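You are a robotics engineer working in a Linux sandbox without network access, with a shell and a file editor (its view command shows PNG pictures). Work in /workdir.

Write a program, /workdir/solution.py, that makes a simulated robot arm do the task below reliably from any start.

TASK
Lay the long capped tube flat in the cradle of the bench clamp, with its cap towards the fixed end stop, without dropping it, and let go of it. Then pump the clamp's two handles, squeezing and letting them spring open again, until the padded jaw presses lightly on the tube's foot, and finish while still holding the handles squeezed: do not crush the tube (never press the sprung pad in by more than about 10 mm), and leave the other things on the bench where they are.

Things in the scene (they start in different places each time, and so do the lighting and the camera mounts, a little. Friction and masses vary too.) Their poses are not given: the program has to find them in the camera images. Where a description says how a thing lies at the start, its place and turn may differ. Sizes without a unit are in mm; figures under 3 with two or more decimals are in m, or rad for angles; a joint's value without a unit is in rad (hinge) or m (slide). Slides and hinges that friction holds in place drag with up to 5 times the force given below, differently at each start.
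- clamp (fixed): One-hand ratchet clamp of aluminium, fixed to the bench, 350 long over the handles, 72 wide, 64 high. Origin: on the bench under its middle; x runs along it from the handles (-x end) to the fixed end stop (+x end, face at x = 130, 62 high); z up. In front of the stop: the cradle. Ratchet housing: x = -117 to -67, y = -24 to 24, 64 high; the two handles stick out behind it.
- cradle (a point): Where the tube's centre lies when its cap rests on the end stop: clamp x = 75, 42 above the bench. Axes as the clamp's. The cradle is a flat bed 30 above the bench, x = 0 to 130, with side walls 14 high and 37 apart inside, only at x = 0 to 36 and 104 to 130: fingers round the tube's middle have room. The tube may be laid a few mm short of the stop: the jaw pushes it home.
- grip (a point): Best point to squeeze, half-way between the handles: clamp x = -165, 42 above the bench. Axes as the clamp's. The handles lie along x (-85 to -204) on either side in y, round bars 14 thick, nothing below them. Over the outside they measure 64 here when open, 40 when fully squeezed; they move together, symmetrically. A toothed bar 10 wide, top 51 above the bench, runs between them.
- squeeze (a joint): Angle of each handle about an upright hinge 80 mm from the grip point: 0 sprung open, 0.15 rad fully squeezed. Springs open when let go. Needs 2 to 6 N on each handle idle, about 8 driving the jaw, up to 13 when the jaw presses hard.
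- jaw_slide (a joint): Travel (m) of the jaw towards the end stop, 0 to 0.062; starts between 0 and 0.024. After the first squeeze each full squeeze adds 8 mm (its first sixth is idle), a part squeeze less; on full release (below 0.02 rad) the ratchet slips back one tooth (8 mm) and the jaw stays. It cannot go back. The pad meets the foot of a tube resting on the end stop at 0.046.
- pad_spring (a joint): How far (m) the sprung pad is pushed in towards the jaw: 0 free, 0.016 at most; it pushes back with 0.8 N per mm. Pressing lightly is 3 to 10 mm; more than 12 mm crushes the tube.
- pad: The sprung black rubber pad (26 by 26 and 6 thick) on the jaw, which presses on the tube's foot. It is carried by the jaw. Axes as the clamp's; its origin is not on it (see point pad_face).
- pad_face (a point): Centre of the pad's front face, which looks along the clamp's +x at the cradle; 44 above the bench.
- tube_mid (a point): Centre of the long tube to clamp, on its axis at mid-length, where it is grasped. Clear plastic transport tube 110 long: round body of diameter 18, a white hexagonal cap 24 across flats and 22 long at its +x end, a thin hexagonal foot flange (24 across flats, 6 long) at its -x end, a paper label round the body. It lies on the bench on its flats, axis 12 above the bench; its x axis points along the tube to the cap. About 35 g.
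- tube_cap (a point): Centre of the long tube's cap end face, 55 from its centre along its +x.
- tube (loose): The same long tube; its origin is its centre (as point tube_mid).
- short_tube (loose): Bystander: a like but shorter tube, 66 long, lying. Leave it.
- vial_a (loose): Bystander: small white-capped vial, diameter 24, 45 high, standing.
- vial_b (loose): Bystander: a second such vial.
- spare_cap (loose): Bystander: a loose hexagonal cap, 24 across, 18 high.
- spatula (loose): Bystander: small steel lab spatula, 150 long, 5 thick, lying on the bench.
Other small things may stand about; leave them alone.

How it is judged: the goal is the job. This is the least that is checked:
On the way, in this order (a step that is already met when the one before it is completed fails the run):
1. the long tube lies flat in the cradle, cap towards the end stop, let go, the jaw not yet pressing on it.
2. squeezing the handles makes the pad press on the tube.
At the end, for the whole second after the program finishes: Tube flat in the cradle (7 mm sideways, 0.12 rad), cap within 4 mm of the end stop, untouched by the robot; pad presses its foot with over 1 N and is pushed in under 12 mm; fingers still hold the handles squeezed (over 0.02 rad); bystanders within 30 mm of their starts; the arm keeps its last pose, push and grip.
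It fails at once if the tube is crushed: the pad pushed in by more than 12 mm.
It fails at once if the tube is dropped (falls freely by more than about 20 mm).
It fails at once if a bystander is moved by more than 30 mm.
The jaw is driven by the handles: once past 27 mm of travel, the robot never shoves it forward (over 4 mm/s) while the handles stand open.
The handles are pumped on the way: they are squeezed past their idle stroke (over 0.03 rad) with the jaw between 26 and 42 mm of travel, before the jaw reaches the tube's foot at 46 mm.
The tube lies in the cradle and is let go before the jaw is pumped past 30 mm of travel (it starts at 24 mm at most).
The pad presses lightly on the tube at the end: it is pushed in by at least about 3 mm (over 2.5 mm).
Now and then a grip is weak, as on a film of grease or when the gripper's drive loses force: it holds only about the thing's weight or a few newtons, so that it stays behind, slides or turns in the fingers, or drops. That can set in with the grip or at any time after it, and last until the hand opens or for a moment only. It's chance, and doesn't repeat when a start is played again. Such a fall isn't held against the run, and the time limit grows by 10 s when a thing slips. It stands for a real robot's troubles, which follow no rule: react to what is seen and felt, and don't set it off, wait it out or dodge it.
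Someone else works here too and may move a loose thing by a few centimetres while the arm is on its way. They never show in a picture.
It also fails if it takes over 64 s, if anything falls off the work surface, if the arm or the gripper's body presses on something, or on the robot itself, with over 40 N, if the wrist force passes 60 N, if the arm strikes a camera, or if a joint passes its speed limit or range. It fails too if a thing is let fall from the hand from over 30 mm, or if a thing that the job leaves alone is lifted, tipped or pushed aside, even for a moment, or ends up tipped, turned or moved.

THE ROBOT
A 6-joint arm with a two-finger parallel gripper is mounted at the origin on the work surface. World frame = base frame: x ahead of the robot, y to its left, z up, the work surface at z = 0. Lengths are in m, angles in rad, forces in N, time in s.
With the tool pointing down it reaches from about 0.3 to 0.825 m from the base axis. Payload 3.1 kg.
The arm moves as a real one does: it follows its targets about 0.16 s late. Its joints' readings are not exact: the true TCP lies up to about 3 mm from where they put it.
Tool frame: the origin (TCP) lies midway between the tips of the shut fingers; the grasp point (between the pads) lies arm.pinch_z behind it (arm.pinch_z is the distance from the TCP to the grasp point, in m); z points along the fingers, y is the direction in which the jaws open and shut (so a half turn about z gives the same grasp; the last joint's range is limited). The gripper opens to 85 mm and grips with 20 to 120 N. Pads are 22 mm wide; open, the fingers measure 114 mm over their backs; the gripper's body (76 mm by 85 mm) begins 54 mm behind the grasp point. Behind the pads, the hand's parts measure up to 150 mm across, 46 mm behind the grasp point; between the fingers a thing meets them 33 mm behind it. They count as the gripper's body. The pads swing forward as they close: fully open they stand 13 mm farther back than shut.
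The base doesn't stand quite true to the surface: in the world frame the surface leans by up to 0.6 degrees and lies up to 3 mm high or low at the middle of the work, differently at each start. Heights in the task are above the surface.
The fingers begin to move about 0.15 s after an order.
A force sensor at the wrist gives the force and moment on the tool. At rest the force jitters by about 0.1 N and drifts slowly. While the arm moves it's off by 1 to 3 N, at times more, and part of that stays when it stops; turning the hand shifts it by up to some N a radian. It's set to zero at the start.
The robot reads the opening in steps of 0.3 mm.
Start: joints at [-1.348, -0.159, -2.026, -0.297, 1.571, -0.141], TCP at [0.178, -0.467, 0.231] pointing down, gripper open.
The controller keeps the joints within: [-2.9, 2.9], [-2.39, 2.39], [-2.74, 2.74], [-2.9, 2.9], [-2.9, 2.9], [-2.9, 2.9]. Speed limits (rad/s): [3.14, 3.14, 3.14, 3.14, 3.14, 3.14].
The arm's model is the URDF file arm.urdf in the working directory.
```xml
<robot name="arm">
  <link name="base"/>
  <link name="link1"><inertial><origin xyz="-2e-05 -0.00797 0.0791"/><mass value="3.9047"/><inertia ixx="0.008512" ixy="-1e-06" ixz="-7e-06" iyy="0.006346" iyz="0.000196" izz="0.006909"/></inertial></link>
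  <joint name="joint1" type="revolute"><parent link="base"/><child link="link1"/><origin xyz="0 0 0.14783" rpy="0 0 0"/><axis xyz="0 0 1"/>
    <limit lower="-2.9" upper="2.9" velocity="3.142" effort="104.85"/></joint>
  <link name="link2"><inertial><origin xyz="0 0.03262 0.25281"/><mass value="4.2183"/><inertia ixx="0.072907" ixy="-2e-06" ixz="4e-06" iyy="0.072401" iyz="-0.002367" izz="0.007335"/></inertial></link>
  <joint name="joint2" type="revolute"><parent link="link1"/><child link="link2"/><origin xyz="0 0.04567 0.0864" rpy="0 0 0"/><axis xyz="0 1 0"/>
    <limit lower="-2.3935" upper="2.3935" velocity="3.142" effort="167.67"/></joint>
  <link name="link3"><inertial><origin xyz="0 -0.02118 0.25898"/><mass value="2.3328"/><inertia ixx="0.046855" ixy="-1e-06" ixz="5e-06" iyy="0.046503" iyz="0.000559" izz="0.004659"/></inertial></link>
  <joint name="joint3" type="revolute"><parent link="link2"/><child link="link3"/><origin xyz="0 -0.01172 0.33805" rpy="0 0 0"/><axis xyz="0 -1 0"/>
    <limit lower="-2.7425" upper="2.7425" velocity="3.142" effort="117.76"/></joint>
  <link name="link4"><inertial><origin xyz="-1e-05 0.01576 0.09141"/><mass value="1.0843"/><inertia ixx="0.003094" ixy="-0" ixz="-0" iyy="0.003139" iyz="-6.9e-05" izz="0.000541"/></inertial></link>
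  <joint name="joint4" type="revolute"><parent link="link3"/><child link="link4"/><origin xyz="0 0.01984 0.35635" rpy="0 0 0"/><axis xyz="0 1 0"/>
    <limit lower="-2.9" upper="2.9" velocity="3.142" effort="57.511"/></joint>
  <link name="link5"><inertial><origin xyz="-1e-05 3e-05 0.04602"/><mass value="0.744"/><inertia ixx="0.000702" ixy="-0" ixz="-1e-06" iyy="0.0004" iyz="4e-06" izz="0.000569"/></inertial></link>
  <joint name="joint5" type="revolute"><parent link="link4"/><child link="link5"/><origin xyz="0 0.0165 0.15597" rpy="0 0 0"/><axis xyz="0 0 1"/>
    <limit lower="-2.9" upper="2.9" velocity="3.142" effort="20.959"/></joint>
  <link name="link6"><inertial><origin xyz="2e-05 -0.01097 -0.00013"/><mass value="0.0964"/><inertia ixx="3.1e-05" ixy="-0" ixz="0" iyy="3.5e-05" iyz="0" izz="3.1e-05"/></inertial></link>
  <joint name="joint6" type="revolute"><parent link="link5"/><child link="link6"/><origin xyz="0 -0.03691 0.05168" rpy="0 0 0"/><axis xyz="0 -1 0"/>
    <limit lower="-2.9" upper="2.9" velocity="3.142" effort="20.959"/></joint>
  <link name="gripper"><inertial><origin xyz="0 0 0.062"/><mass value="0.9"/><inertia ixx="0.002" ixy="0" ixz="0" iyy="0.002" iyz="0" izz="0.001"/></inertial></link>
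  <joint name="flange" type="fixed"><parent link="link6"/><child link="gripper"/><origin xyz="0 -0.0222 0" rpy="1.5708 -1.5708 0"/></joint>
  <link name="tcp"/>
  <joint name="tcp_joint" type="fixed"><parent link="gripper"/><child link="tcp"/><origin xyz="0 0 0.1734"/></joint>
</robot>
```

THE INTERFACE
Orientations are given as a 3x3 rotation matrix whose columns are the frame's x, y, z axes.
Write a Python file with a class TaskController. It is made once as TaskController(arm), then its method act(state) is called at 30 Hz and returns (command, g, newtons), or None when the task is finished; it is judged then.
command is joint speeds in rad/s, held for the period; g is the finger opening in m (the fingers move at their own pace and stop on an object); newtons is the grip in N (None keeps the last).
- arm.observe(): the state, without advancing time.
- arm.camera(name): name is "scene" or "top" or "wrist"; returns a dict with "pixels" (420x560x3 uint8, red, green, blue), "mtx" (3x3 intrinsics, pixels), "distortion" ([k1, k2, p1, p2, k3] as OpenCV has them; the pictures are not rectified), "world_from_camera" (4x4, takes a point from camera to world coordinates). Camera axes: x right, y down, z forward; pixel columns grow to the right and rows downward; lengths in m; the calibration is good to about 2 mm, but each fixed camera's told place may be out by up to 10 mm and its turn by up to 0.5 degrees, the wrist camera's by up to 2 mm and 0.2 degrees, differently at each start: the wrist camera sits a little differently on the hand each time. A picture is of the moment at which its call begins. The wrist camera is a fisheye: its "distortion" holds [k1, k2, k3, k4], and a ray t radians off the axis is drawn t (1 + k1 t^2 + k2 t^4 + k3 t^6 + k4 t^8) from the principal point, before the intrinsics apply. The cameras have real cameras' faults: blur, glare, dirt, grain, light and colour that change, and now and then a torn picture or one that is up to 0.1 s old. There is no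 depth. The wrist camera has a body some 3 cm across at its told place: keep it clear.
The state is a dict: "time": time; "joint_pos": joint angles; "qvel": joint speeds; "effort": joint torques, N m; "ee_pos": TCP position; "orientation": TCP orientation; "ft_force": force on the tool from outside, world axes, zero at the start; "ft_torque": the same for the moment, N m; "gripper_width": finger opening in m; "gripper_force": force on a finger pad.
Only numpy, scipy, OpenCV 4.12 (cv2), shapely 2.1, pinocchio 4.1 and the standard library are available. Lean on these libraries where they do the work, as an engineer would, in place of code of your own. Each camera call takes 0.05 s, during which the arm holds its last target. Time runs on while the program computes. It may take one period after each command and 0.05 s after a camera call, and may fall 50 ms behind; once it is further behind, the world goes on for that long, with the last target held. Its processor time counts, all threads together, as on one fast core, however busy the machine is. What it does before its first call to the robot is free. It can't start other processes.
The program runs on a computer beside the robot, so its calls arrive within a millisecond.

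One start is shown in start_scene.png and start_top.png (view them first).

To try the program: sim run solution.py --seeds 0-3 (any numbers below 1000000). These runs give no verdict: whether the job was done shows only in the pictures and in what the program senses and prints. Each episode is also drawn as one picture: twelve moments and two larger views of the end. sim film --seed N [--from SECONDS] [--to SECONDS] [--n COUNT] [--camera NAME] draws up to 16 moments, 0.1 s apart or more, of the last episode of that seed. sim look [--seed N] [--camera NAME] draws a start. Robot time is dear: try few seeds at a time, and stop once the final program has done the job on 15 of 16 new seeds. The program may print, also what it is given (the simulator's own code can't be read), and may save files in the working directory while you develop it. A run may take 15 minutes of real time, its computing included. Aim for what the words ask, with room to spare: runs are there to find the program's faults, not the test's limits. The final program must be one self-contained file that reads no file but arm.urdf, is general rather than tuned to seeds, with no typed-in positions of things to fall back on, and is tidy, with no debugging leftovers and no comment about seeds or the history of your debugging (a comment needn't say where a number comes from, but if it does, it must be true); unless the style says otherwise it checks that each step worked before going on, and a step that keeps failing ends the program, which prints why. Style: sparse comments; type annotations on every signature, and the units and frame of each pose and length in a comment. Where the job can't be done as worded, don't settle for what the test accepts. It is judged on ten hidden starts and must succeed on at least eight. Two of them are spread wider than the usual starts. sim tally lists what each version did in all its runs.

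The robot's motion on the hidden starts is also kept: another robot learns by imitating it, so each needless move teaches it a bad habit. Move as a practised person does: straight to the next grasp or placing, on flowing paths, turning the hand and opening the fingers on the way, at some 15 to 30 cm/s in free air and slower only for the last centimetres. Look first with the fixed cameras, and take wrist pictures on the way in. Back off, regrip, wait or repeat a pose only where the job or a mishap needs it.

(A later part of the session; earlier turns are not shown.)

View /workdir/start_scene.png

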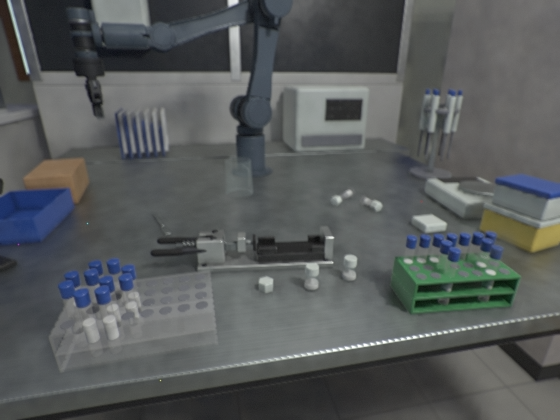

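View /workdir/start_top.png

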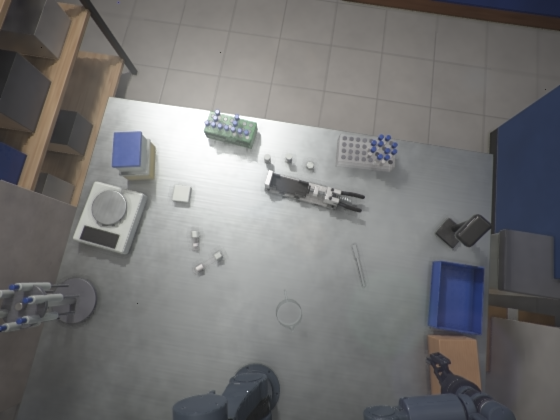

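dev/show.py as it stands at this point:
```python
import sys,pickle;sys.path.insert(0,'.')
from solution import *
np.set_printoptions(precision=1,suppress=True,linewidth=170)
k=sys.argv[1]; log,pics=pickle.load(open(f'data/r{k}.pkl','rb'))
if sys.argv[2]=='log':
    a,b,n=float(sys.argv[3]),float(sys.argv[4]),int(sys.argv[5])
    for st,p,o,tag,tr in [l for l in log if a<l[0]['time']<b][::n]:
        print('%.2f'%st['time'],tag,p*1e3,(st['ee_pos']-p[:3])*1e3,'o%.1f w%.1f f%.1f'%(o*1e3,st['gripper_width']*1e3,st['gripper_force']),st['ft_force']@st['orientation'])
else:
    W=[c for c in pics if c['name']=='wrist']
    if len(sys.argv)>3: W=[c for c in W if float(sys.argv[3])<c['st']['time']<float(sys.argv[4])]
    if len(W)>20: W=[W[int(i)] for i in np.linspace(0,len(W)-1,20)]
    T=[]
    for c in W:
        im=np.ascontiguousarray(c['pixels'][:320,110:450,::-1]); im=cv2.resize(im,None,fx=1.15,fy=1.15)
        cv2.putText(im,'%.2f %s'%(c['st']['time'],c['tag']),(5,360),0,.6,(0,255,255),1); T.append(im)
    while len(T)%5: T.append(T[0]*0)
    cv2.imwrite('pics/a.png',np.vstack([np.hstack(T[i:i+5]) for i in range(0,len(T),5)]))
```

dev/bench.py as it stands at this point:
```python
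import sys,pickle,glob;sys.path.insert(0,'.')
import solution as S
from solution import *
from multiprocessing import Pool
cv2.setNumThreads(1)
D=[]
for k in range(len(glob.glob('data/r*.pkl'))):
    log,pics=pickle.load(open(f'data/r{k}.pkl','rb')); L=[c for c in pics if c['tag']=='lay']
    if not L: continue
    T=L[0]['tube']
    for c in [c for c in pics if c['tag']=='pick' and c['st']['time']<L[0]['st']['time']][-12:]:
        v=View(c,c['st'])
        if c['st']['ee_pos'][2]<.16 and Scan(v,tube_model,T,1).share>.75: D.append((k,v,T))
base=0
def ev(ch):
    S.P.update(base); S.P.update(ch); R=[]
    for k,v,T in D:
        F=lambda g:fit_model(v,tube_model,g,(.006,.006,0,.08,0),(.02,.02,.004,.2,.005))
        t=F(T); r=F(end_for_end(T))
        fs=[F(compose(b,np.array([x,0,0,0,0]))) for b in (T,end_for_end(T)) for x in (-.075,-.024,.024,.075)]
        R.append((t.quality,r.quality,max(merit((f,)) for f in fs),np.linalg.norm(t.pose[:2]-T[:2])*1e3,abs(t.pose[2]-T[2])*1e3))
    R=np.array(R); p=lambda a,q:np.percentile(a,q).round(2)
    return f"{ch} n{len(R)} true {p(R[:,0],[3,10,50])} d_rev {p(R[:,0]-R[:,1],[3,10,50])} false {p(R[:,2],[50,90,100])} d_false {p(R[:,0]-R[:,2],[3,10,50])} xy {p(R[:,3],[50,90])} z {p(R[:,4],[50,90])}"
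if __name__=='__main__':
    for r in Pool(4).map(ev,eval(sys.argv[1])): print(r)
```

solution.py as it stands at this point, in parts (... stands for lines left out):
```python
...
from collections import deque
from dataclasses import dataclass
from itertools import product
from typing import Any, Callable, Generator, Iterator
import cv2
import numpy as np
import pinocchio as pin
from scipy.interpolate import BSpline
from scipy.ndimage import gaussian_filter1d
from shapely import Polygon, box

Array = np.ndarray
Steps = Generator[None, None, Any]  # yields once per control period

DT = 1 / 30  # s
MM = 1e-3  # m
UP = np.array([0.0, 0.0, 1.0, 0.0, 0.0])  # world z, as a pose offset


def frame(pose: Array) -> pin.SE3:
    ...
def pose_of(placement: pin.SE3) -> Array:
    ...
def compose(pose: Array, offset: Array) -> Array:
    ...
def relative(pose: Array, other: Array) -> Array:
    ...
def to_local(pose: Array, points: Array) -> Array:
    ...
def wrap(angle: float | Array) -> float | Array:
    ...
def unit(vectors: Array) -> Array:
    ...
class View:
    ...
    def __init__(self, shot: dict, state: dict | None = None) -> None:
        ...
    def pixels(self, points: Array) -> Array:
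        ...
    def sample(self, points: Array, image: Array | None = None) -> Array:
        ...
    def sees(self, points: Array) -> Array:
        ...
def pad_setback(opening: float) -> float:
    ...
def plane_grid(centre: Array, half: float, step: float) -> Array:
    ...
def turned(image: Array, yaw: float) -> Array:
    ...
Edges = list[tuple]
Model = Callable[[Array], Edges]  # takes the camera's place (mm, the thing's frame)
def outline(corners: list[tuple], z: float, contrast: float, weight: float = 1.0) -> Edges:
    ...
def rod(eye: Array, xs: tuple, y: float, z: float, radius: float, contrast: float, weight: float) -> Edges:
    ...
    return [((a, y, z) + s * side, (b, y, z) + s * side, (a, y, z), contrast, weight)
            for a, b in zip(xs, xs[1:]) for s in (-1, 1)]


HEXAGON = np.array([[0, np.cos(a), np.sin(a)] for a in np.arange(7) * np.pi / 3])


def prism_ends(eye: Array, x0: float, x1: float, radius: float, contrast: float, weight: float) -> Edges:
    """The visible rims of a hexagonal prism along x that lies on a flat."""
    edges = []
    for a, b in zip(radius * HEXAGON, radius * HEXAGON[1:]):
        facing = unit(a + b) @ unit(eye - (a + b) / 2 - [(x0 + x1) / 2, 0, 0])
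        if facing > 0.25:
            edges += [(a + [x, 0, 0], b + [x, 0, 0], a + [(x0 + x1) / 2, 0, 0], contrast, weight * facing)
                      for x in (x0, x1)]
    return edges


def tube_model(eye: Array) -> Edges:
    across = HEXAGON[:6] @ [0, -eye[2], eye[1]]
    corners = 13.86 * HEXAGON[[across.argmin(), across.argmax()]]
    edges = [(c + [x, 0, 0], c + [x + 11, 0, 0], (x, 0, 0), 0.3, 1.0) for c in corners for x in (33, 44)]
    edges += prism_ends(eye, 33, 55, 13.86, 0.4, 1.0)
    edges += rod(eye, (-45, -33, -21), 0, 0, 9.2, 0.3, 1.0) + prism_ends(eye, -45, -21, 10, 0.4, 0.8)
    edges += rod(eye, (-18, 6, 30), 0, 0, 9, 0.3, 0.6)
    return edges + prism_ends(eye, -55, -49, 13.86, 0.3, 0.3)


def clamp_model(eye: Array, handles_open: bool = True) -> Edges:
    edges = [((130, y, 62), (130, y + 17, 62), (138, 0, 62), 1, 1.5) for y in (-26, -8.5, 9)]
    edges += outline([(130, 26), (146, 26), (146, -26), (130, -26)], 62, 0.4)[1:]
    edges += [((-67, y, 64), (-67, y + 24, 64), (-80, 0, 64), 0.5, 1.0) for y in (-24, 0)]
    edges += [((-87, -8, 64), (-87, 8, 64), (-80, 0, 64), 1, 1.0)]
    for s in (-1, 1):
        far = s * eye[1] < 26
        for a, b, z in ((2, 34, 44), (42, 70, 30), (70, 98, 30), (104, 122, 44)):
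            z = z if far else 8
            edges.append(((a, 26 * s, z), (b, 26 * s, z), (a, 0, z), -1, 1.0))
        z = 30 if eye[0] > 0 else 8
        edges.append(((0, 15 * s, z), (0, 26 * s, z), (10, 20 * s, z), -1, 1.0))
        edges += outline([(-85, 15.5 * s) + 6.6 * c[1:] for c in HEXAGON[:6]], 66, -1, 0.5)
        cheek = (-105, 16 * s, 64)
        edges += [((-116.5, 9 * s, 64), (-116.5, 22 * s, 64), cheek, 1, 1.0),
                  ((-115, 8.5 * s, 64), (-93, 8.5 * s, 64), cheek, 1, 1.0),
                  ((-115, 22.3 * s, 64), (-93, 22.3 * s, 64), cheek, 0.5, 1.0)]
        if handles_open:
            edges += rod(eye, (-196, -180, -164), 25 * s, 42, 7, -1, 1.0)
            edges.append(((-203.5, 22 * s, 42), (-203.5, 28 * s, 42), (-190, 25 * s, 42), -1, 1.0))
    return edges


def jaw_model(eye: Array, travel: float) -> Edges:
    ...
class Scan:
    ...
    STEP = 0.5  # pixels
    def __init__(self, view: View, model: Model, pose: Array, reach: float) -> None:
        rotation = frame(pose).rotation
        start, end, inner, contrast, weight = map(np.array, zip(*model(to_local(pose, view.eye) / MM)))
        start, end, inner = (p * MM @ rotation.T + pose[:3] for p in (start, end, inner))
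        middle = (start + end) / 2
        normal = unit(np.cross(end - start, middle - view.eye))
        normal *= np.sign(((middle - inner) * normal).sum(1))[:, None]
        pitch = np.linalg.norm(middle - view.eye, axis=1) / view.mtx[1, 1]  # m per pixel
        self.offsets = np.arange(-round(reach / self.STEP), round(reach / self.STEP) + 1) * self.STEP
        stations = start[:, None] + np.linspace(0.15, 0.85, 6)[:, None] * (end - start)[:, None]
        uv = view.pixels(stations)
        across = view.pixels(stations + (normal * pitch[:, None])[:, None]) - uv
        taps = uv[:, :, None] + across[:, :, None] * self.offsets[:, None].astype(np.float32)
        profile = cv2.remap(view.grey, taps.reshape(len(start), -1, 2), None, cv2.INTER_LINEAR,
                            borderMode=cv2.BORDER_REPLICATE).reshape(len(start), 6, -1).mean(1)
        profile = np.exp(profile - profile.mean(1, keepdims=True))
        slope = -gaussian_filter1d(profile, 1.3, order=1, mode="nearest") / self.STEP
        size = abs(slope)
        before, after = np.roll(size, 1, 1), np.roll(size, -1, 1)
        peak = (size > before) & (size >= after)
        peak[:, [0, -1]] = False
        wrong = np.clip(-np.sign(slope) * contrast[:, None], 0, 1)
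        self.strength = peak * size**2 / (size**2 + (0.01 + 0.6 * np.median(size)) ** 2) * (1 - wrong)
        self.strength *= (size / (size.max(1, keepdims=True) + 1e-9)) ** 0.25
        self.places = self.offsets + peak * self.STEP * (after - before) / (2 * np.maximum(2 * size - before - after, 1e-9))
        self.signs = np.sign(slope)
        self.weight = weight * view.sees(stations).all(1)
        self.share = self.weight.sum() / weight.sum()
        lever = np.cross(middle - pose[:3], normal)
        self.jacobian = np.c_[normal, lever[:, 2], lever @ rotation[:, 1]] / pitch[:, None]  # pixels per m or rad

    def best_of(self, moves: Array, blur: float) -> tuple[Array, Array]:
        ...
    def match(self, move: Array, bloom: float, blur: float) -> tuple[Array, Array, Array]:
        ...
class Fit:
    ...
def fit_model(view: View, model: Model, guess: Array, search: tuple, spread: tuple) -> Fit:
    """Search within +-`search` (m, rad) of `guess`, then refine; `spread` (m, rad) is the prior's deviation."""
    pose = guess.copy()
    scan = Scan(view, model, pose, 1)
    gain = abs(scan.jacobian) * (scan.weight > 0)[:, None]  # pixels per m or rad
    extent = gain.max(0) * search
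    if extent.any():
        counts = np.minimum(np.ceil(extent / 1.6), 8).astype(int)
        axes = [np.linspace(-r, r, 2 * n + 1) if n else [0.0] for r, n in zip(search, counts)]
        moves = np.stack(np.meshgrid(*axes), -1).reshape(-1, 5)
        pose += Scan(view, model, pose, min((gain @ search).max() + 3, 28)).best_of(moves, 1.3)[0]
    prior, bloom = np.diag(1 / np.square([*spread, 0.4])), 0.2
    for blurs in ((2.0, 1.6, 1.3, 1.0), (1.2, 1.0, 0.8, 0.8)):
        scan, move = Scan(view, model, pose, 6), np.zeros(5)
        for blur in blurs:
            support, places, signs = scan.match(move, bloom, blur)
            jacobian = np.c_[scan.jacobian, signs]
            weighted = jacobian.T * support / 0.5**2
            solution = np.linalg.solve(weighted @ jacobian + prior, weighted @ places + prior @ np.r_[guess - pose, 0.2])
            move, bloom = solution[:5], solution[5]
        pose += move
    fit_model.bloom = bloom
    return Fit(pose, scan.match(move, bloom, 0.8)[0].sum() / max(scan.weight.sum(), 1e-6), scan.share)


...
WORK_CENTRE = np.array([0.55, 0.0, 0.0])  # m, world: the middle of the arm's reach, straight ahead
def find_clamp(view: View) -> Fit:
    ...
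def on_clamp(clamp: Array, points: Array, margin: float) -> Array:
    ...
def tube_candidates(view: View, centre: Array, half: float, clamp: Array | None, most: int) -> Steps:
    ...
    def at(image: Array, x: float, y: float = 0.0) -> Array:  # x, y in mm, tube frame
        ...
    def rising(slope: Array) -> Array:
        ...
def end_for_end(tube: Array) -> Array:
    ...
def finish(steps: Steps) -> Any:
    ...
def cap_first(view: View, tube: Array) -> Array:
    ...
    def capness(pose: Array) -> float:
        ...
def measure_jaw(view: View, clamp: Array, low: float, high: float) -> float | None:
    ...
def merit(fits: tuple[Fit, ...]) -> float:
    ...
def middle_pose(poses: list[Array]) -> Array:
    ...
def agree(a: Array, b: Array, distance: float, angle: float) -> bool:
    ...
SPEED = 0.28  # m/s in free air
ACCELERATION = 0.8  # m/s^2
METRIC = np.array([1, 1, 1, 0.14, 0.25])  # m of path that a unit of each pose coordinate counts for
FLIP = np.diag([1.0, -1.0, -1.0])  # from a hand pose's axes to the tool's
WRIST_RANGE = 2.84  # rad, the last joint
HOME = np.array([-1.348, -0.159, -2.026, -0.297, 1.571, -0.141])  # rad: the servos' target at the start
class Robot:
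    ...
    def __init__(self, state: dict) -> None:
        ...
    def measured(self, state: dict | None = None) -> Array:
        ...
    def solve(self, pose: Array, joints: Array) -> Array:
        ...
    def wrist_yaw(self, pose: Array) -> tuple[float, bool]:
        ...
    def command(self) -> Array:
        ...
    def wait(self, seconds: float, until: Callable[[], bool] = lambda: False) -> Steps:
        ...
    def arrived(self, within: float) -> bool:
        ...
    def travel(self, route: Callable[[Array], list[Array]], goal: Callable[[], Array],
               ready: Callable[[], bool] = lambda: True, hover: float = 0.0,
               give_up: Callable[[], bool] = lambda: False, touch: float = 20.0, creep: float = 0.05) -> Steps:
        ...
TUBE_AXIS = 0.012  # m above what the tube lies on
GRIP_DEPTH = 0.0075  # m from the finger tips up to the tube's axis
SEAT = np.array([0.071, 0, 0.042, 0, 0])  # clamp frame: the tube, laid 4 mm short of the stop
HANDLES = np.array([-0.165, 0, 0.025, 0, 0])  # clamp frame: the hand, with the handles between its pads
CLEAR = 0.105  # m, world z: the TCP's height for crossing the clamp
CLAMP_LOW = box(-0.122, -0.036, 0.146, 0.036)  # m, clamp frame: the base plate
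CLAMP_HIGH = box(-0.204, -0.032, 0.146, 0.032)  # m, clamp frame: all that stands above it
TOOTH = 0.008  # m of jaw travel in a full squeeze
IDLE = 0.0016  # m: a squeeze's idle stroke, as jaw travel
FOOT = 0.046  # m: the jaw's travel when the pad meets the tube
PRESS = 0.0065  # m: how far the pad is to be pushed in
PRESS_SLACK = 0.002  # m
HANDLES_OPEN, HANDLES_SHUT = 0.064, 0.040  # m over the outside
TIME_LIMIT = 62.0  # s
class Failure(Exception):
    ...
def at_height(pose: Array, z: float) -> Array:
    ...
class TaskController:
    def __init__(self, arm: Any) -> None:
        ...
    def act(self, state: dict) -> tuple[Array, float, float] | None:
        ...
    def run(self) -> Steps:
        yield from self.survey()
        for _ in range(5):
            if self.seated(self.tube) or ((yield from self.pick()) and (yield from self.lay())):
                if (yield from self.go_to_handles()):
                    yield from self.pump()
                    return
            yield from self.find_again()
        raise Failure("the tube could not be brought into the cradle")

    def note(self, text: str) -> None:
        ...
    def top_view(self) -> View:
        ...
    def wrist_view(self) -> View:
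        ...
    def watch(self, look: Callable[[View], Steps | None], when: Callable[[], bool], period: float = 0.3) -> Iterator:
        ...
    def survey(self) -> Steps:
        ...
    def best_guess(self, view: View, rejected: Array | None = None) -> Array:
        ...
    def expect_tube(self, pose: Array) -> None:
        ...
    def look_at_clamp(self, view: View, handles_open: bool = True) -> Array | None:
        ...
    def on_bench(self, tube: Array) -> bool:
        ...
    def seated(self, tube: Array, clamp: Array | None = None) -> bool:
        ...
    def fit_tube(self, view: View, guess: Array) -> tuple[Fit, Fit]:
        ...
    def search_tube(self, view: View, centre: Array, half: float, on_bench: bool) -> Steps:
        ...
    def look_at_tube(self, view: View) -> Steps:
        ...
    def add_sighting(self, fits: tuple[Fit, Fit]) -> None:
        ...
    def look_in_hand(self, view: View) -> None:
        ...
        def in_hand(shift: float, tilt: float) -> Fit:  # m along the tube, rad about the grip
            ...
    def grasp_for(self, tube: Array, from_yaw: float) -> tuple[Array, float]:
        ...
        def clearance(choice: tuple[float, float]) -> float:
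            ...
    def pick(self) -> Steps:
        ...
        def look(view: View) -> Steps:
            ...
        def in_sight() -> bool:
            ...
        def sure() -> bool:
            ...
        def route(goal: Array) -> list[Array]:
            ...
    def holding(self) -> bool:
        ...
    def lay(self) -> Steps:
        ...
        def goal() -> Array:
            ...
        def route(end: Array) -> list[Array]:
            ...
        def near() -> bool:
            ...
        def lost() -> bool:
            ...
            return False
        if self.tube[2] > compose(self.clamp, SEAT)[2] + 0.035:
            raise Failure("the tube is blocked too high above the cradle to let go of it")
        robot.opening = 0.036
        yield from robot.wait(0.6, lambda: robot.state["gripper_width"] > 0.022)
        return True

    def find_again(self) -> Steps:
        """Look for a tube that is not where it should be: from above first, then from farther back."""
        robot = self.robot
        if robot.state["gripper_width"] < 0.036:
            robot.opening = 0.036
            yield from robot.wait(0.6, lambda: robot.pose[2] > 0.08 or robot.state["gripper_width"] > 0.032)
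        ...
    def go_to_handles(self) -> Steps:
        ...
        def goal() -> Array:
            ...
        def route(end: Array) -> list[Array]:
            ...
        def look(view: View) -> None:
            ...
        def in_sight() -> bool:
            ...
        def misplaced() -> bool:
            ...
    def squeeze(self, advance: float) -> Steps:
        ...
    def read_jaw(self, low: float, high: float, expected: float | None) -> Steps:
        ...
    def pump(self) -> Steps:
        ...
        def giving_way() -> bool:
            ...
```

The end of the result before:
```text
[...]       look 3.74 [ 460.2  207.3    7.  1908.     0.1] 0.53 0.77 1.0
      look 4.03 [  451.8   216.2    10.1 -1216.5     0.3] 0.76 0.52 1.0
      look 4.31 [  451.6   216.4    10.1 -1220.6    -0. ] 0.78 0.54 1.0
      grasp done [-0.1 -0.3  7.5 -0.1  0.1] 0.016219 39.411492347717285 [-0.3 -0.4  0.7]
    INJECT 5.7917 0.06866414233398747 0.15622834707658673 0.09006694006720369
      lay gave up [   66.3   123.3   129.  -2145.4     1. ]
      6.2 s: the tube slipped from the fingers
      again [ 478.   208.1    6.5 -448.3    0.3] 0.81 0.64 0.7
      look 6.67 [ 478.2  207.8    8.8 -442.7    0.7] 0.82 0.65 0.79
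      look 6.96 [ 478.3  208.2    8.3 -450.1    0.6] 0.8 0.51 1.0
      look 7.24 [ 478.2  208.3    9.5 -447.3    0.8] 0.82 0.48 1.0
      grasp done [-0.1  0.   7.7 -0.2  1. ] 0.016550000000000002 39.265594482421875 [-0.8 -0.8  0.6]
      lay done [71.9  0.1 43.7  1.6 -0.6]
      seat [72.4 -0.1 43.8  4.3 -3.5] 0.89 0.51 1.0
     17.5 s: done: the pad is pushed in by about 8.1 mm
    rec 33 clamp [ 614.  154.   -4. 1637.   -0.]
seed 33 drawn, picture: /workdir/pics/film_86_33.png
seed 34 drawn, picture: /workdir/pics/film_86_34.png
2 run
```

```bash
cd /workdir; python3 dev/show.py 32 pic 3 23; sim film --seed 33 --from 7.6 --to 11.1 --n 12 --camera wrist
```

View /workdir/pics/a.png

View /workdir/pics/film_86_33.png

```text
picture: /workdir/pics/part_1_33.png
```

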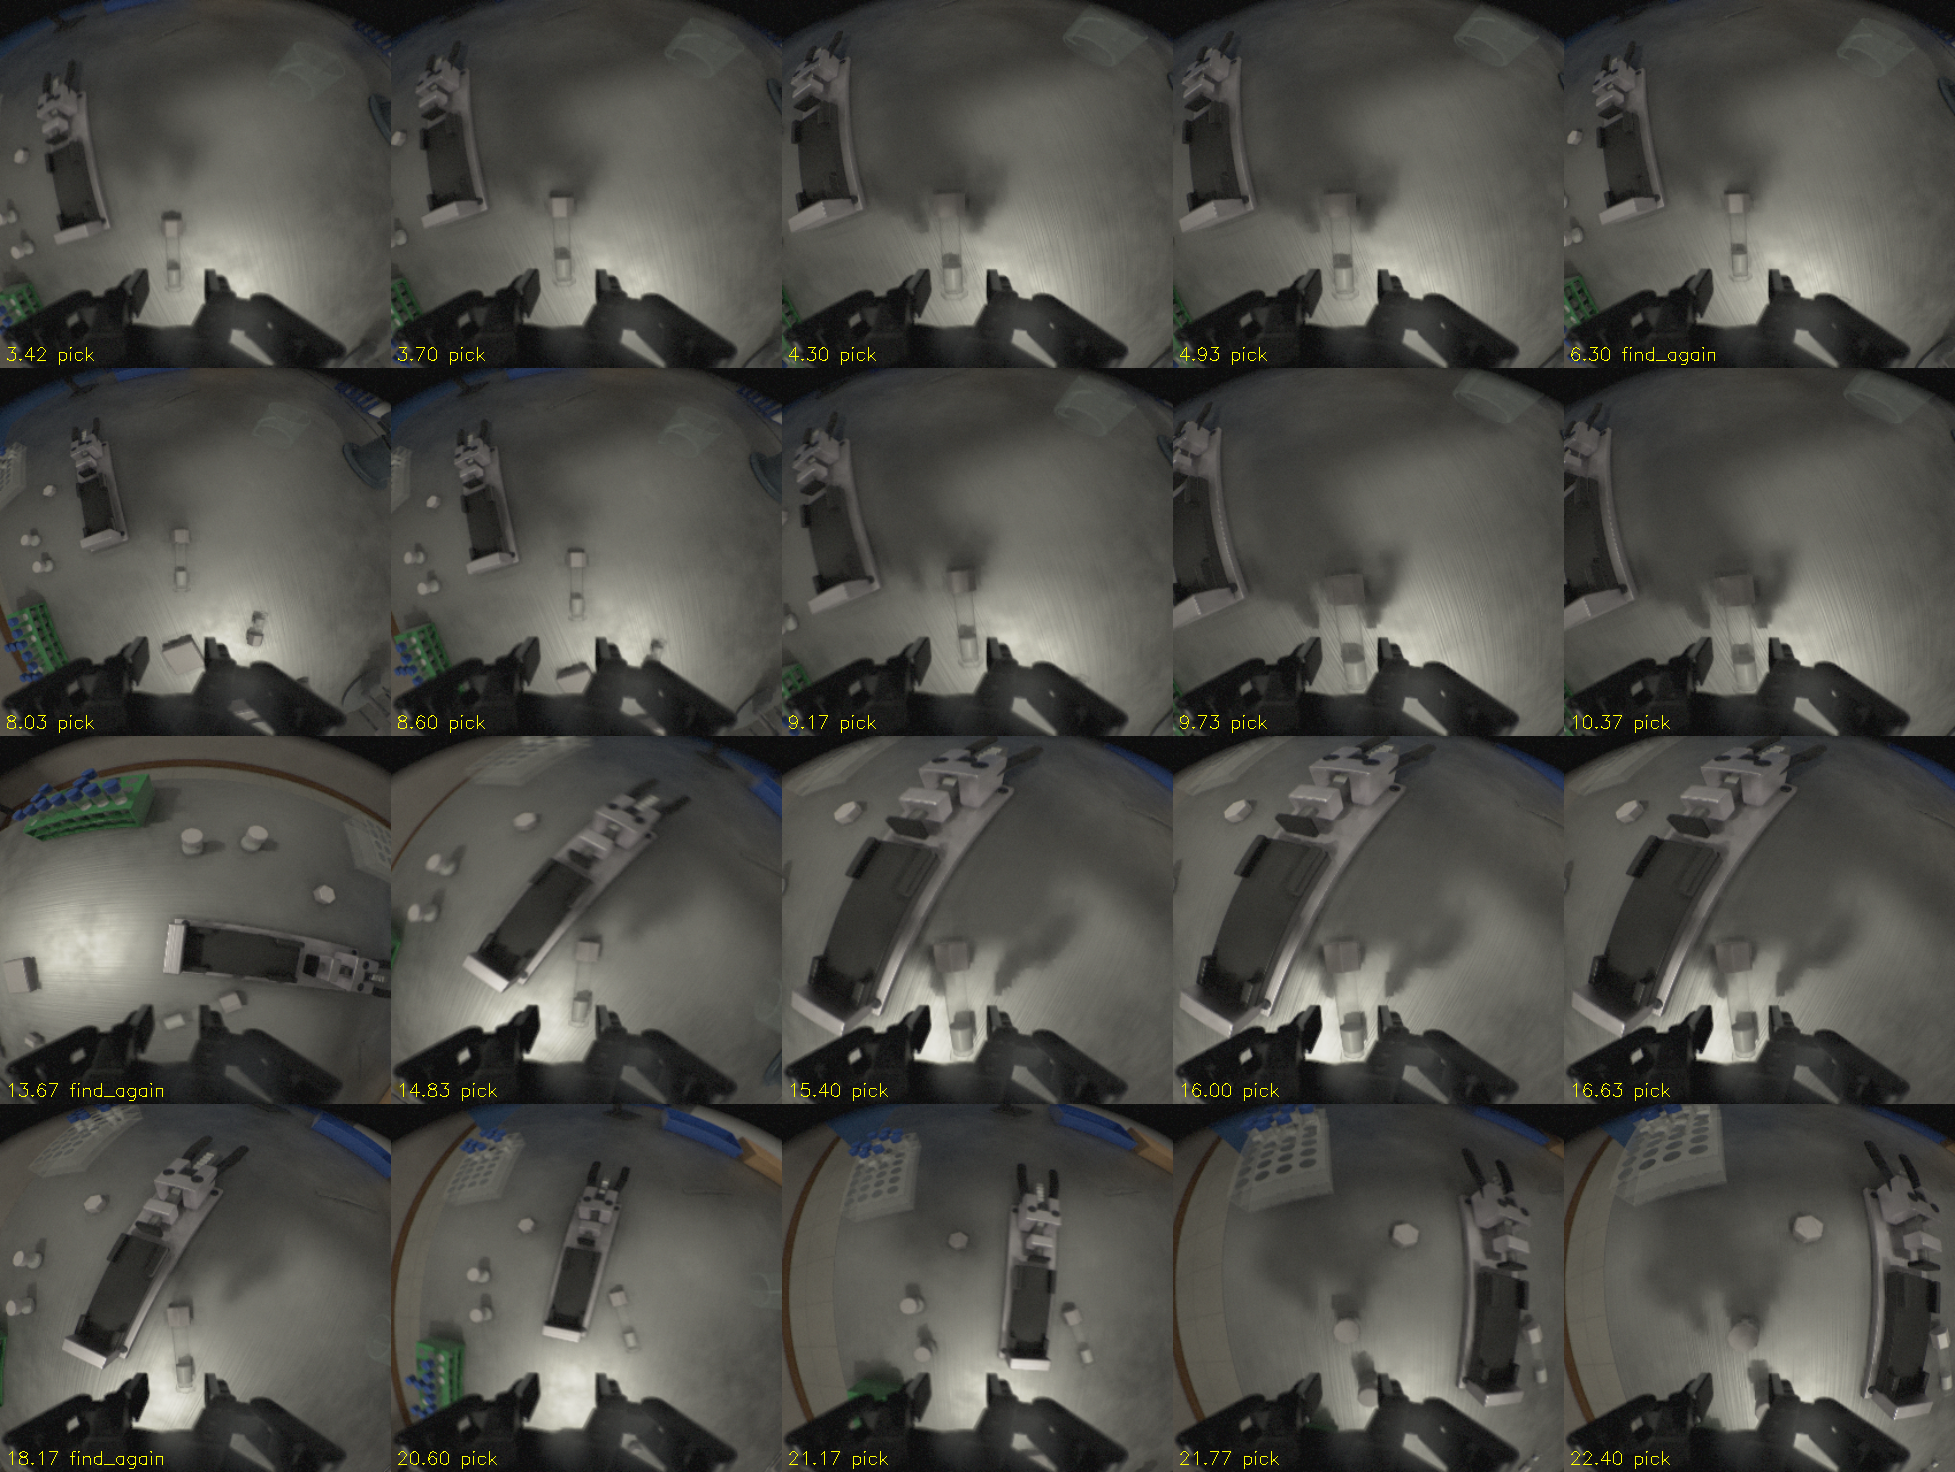

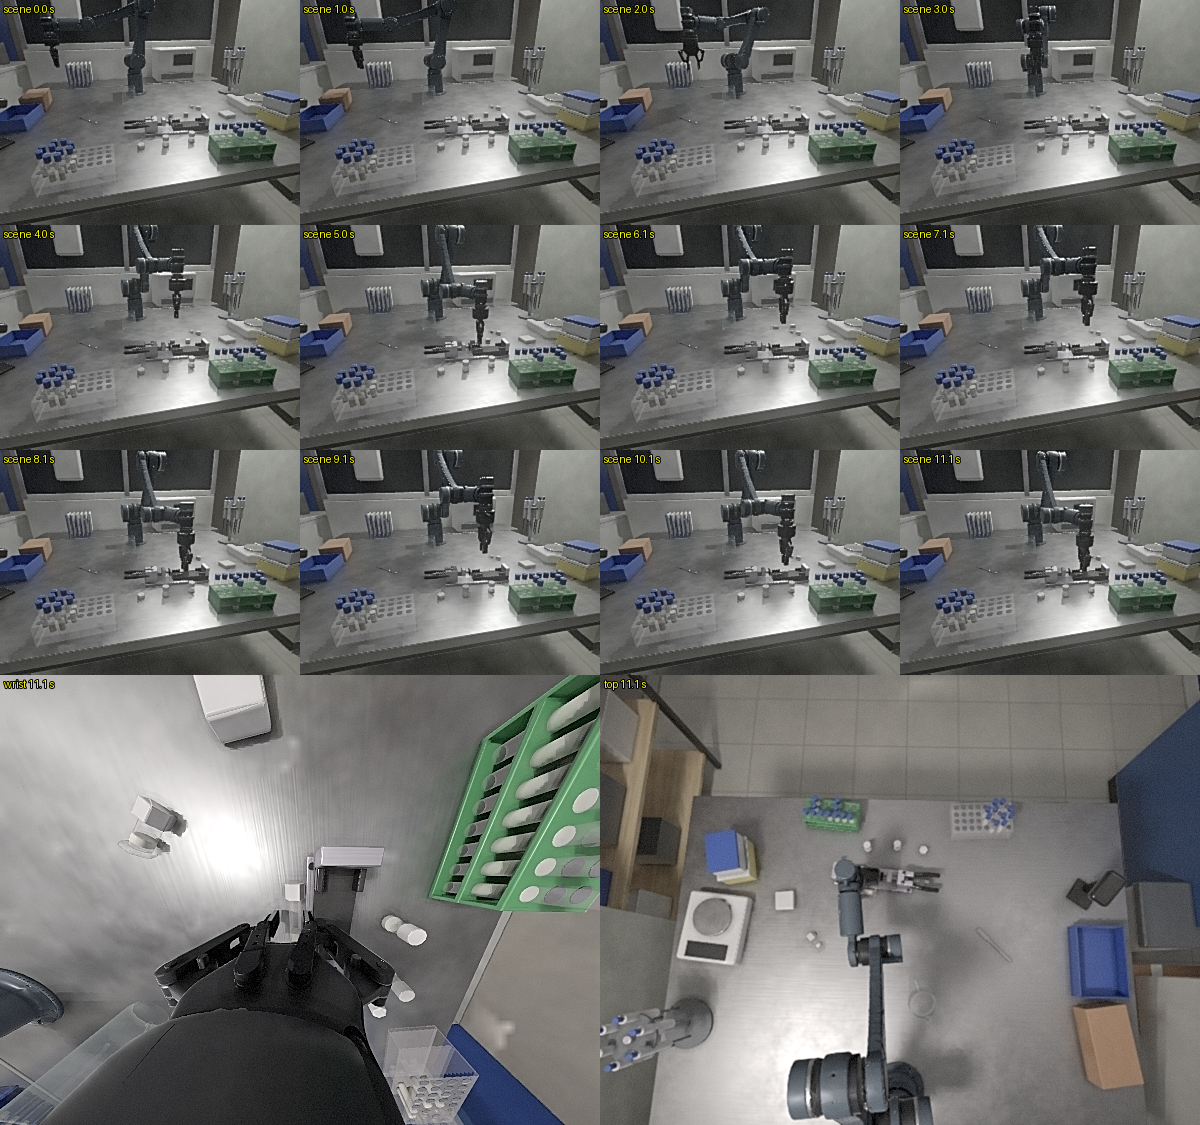

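```bash
cd /workdir; cp solution.py dev/sol_b.py; python3 - <<'E'
exec(open('dev/ed.py').read())
rep("Array = np.ndarray\n","P = dict(g=0.5, rg=0, cs=0.3, ce=0.4, ls=0.3, le=0.4, rim=0, foot=0.3, body=0.6, a=0.014, geo=0, bc=0.3)\nArray = np.ndarray\n")
rep("np.log(profile[..., :2].mean(2) / profile[..., 2])","np.log(profile) @ [1, -P['rg'], -1 + P['rg']] if P['g'] == 0 else np.log(profile[..., :2].mean(2) / profile[..., 2])")
rep("0.014 + 0.6","P['a'] + 0.6")
between("def prism_ends","def clamp_model",'''def prism_ends(eye: Array, x0: float, x1: float, radius: float, contrast: float, weight: float) -> Edges:
    """The visible rims of a hexagonal prism along x that lies on a flat."""
    edges, centre = [], np.array([(x0 + x1) / 2, 0, 0])
    for a, b in zip(radius * HEXAGON, radius * HEXAGON[1:]):
        sight = unit(eye - centre - (a + b) / 2)
        facing = unit(a + b) @ sight
        for x, way in ((x0, -1), (x1, 1)):
            if facing > 0.25:
                edges.append((a + [x, 0, 0], b + [x, 0, 0], a + centre, contrast, weight * facing))
            elif facing < -0.25 and way * sight[0] > 0.25 and P['rim']:
                edges.append((a + [x, 0, 0], b + [x, 0, 0], (x, 0, 0), 0, weight * -facing * P['rim']))
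    return edges


def tube_model(eye: Array) -> Edges:
    across = HEXAGON[:6] @ [0, -eye[2], eye[1]]
    corners = 13.86 * HEXAGON[[across.argmin(), across.argmax()]]
    edges = [(c + [x, 0, 0], c + [x + 11, 0, 0], (x, 0, 0), P['cs'], 1.0) for c in corners for x in (33, 44)]
    edges += prism_ends(eye, 33, 55, 13.86, P['ce'], 1.0)
    edges += rod(eye, (-43.8, -32, -19.5), 0, 0, 9.1, P['ls'], 1.0) + prism_ends(eye, -43.8, -19.5, 10, P['le'], 0.8)
    edges += rod(eye, (-17, 6, 30), 0, 0, 9, P['bc'], P['body'])
    return edges + prism_ends(eye, -55, -49, 13.86, 0, P['foot'])


''')
save()
E
cat > dev/bench.py <<'E'
import sys,pickle,glob,os;sys.path.insert(0,'.')
import solution as S
from solution import *
from multiprocessing import Pool
cv2.setNumThreads(1)
D=[]
for k in range(33):
    log,pics=pickle.load(open(f'data/r{k}.pkl','rb')); L=[c for c in pics if c['tag']=='lay']
    if not L or k in (27,30,31): continue
    T=L[0]['tube']; C=pics[-1]['clamp']
    Pk=[(c,T) for c in pics if c['tag']=='pick' and c['st']['time']<L[0]['st']['time']][-4:]
    if k==9: Pk=[(c,T) for c in pics if c['tag']=='pick'][1::2]
    if k==32: Pk=[(c,np.array([.5338,.1775,.012,-1.869,0]) if c['st']['time']<11 else np.array([.544,.072,.0096,-1.12,0])) for c in pics if c['tag'] in('pick','find_again')][::2]
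    for c,T in Pk:
        v=View(c,c['st'])
        if Scan(v,tube_model,T,1).share>.75 and np.linalg.norm(v.eye[:2]-T[:2])<.2: D.append((k,v,T,C))
def dec(i):
    k,v,T,C=D[i]
    return [p for _,p in finish(tube_candidates(v,np.r_[v.eye[:2],C[2]+.012],.3,C,5)) if np.linalg.norm(p[:2]-T[:2])>.05]
if not os.path.exists('data/dec.pkl'): pickle.dump(Pool(4).map(dec,range(len(D))),open('data/dec.pkl','wb'))
DEC=pickle.load(open('data/dec.pkl','rb'))
base=dict(getattr(S,'P',{}))
def ev(ch):
    if base: S.P.update(base); S.P.update(ch)
    R=[]
    for (k,v,T,C),dc in zip(D,DEC):
        F=lambda g:fit_model(v,tube_model,g,(.006,.006,0,.08,0),(.02,.02,.004,.2,.005))
        t=F(T); r=F(end_for_end(T))
        fs=[F(compose(b,np.array([x,0,0,0,0]))) for b in (T,end_for_end(T)) for x in (-.024,.024)]
        ds=[(merit((F(p),F(end_for_end(p)))),to_local(C,p[:3])[1]>0) for p in dc[:3]]
        R.append((t.quality,r.quality,max(merit((f,)) for f in fs),max([q for q,n in ds if n],default=0),max([q for q,n in ds if not n],default=0),np.linalg.norm(t.pose[:2]-T[:2])*1e3))
    R=np.array(R); p=lambda a,q:np.percentile(a,q).round(2)
    return f"{ch} n{len(R)}\n   true {p(R[:,0],[2,10,50])} d_rev {p(R[:,0]-R[:,1],[2,10,50])} d_shift {p(R[:,0]-R[:,2],[2,10,50])} near {p(R[:,3],[90,100])} far {p(R[:,4],[90,100])} xy {p(R[:,5],[50,90])}"
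if __name__=='__main__':
    for r in Pool(4).map(ev,eval(sys.argv[1]),1): print(r)
E
time OMP_NUM_THREADS=1 python3 dev/bench.py "[{},dict(g=0),dict(g=0,rg=.3),dict(g=0,rg=.6),dict(g=0,ls=0,le=0),dict(g=0,ls=0,le=.1,cs=0,ce=.1,bc=0),dict(g=0,rim=.5),dict(g=0,foot=.6),dict(g=0,body=1.2,bc=0),dict(g=0,a=.008),dict(g=0,rim=.5,ls=.1,le=.1,cs=.1,ce=.1,bc=0,body=1.2,foot=.4),dict(g=0,body=2,bc=0)]"
```

```text
{} n132
   true [0.56 0.6  0.76] d_rev [0.04 0.11 0.23] d_shift [0.12 0.16 0.31] near [0.47 0.6 ] far [0.6  0.67] xy [0.43 1.22]
{'g': 0} n132
   true [0.57 0.64 0.77] d_rev [0.04 0.1  0.24] d_shift [0.13 0.18 0.31] near [0.47 0.6 ] far [0.58 0.67] xy [0.43 1.11]
{'g': 0, 'rg': 0.3} n132
   true [0.58 0.65 0.76] d_rev [0.03 0.1  0.22] d_shift [0.16 0.19 0.31] near [0.47 0.59] far [0.59 0.66] xy [0.45 1.09]
{'g': 0, 'rg': 0.6} n132
   true [0.57 0.64 0.75] d_rev [0.03 0.1  0.21] d_shift [0.13 0.17 0.3 ] near [0.47 0.6 ] far [0.61 0.7 ] xy [0.45 1.16]
{'g': 0, 'ls': 0, 'le': 0} n132
   true [0.63 0.68 0.77] d_rev [0.07 0.13 0.24] d_shift [0.14 0.18 0.28] near [0.49 0.6 ] far [0.61 0.74] xy [0.42 1.1 ]
{'g': 0, 'ls': 0, 'le': 0.1, 'cs': 0, 'ce': 0.1, 'bc': 0} n132
   true [0.66 0.7  0.79] d_rev [0.08 0.11 0.23] d_shift [0.09 0.16 0.25] near [0.51 0.64] far [0.63 0.73] xy [0.42 1.07]
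{'g': 0, 'rim': 0.5} n132
   true [0.57 0.63 0.75] d_rev [0.04 0.1  0.23] d_shift [0.14 0.19 0.3 ] near [0.45 0.57] far [0.57 0.65] xy [0.43 1.25]
{'g': 0, 'foot': 0.6} n132
   true [0.55 0.63 0.75] d_rev [0.05 0.1  0.22] d_shift [0.13 0.18 0.29] near [0.46 0.58] far [0.58 0.66] xy [0.43 1.09]
{'g': 0, 'body': 1.2, 'bc': 0} n132
   true [0.57 0.66 0.75] d_rev [0.05 0.11 0.23] d_shift [0.1  0.14 0.25] near [0.47 0.55] far [0.59 0.65] xy [0.49 1.17]
{'g': 0, 'a': 0.008} n132
   true [0.6  0.66 0.78] d_rev [0.04 0.1  0.22] d_shift [0.12 0.17 0.29] near [0.5  0.62] far [0.62 0.68] xy [0.44 1.14]
{'g': 0, 'rim': 0.5, 'ls': 0.1, 'le': 0.1, 'cs': 0.1, 'ce': 0.1, 'bc': 0, 'body': 1.2, 'foot': 0.4} n132
   true [0.61 0.66 0.74] d_rev [0.04 0.11 0.21] d_shift [0.08 0.15 0.21] near [0.48 0.6 ] far [0.6 0.7] xy [0.48 1.18]
{'g': 0, 'body': 2, 'bc': 0} n132
   true [0.56 0.64 0.73] d_rev [0.02 0.09 0.2 ] d_shift [0.05 0.08 0.18] near [0.5  0.57] far [0.62 0.73] xy [0.53 1.21]

real	0m37.669s
user	2m17.276s
sys	0m1.042s
```

```bash
cd /workdir; python3 - <<'E'
exec(open('dev/ed.py').read())
rep("        start, end, inner = (p * MM","        self.xs = (start[:, 0] + end[:, 0]) / 2\n        start, end, inner = (p * MM")
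rep("    return Fit(pose, scan.match(move, bloom, 0.8)[0].sum() / max(scan.weight.sum(), 1e-6), scan.share)","""    su = scan.match(move, bloom, 0.8)[0]; g = np.digitize(scan.xs, [-46, -18.5, 32]); q = su.sum() / max(scan.weight.sum(), 1e-6)
    parts = (np.bincount(g, su, 4) + 0.3 * q) / (np.bincount(g, scan.weight, 4) + 0.3)
    if P['geo']: q = (1 - P['geo']) * q + P['geo'] * parts[1:].min()
    return Fit(pose, q, scan.share)""")
rep("g=0.5, rg=0, cs=0.3, ce=0.4, ls=0.3, le=0.4, rim=0, foot=0.3, body=0.6","g=0, rg=0.2, cs=0.3, ce=0.4, ls=0, le=0, rim=0.5, foot=0.5, body=0.9")
save()
E
time OMP_NUM_THREADS=1 python3 dev/bench.py "[{},dict(geo=.3),dict(geo=.6),dict(bc=0),dict(bc=0,geo=.4),dict(bc=0,geo=.4,a=.008),dict(le=.2),dict(rim=.25,bc=0,foot=.8)]"
```

```text
{} n132
   true [0.59 0.64 0.72] d_rev [0.06 0.12 0.22] d_shift [0.12 0.17 0.25] near [0.45 0.55] far [0.57 0.64] xy [0.44 1.13]
{'geo': 0.3} n132
   true [0.52 0.55 0.66] d_rev [0.02 0.09 0.2 ] d_shift [0.08 0.13 0.23] near [0.42 0.5 ] far [0.52 0.64] xy [0.44 1.13]
{'geo': 0.6} n132
   true [0.41 0.47 0.6 ] d_rev [-0.03  0.04  0.18] d_shift [0.03 0.07 0.19] near [0.39 0.48] far [0.5  0.64] xy [0.44 1.13]
{'bc': 0} n132
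   true [0.6  0.66 0.73] d_rev [0.06 0.13 0.22] d_shift [0.13 0.17 0.25] near [0.46 0.58] far [0.59 0.68] xy [0.43 1.05]
{'bc': 0, 'geo': 0.4} n132
   true [0.52 0.56 0.68] d_rev [0.01 0.08 0.21] d_shift [0.08 0.13 0.25] near [0.42 0.54] far [0.53 0.67] xy [0.43 1.05]
{'bc': 0, 'geo': 0.4, 'a': 0.008} n132
   true [0.56 0.58 0.7 ] d_rev [0.02 0.07 0.21] d_shift [0.08 0.13 0.24] near [0.47 0.56] far [0.55 0.69] xy [0.45 1.08]
{'le': 0.2} n132
   true [0.58 0.64 0.72] d_rev [0.05 0.12 0.22] d_shift [0.13 0.16 0.26] near [0.44 0.54] far [0.57 0.64] xy [0.44 1.13]
{'rim': 0.25, 'bc': 0, 'foot': 0.8} n132
   true [0.59 0.65 0.73] d_rev [0.07 0.12 0.22] d_shift [0.12 0.16 0.24] near [0.47 0.57] far [0.58 0.69] xy [0.43 1.08]

real	0m21.337s
user	1m12.268s
sys	0m0.466s
```

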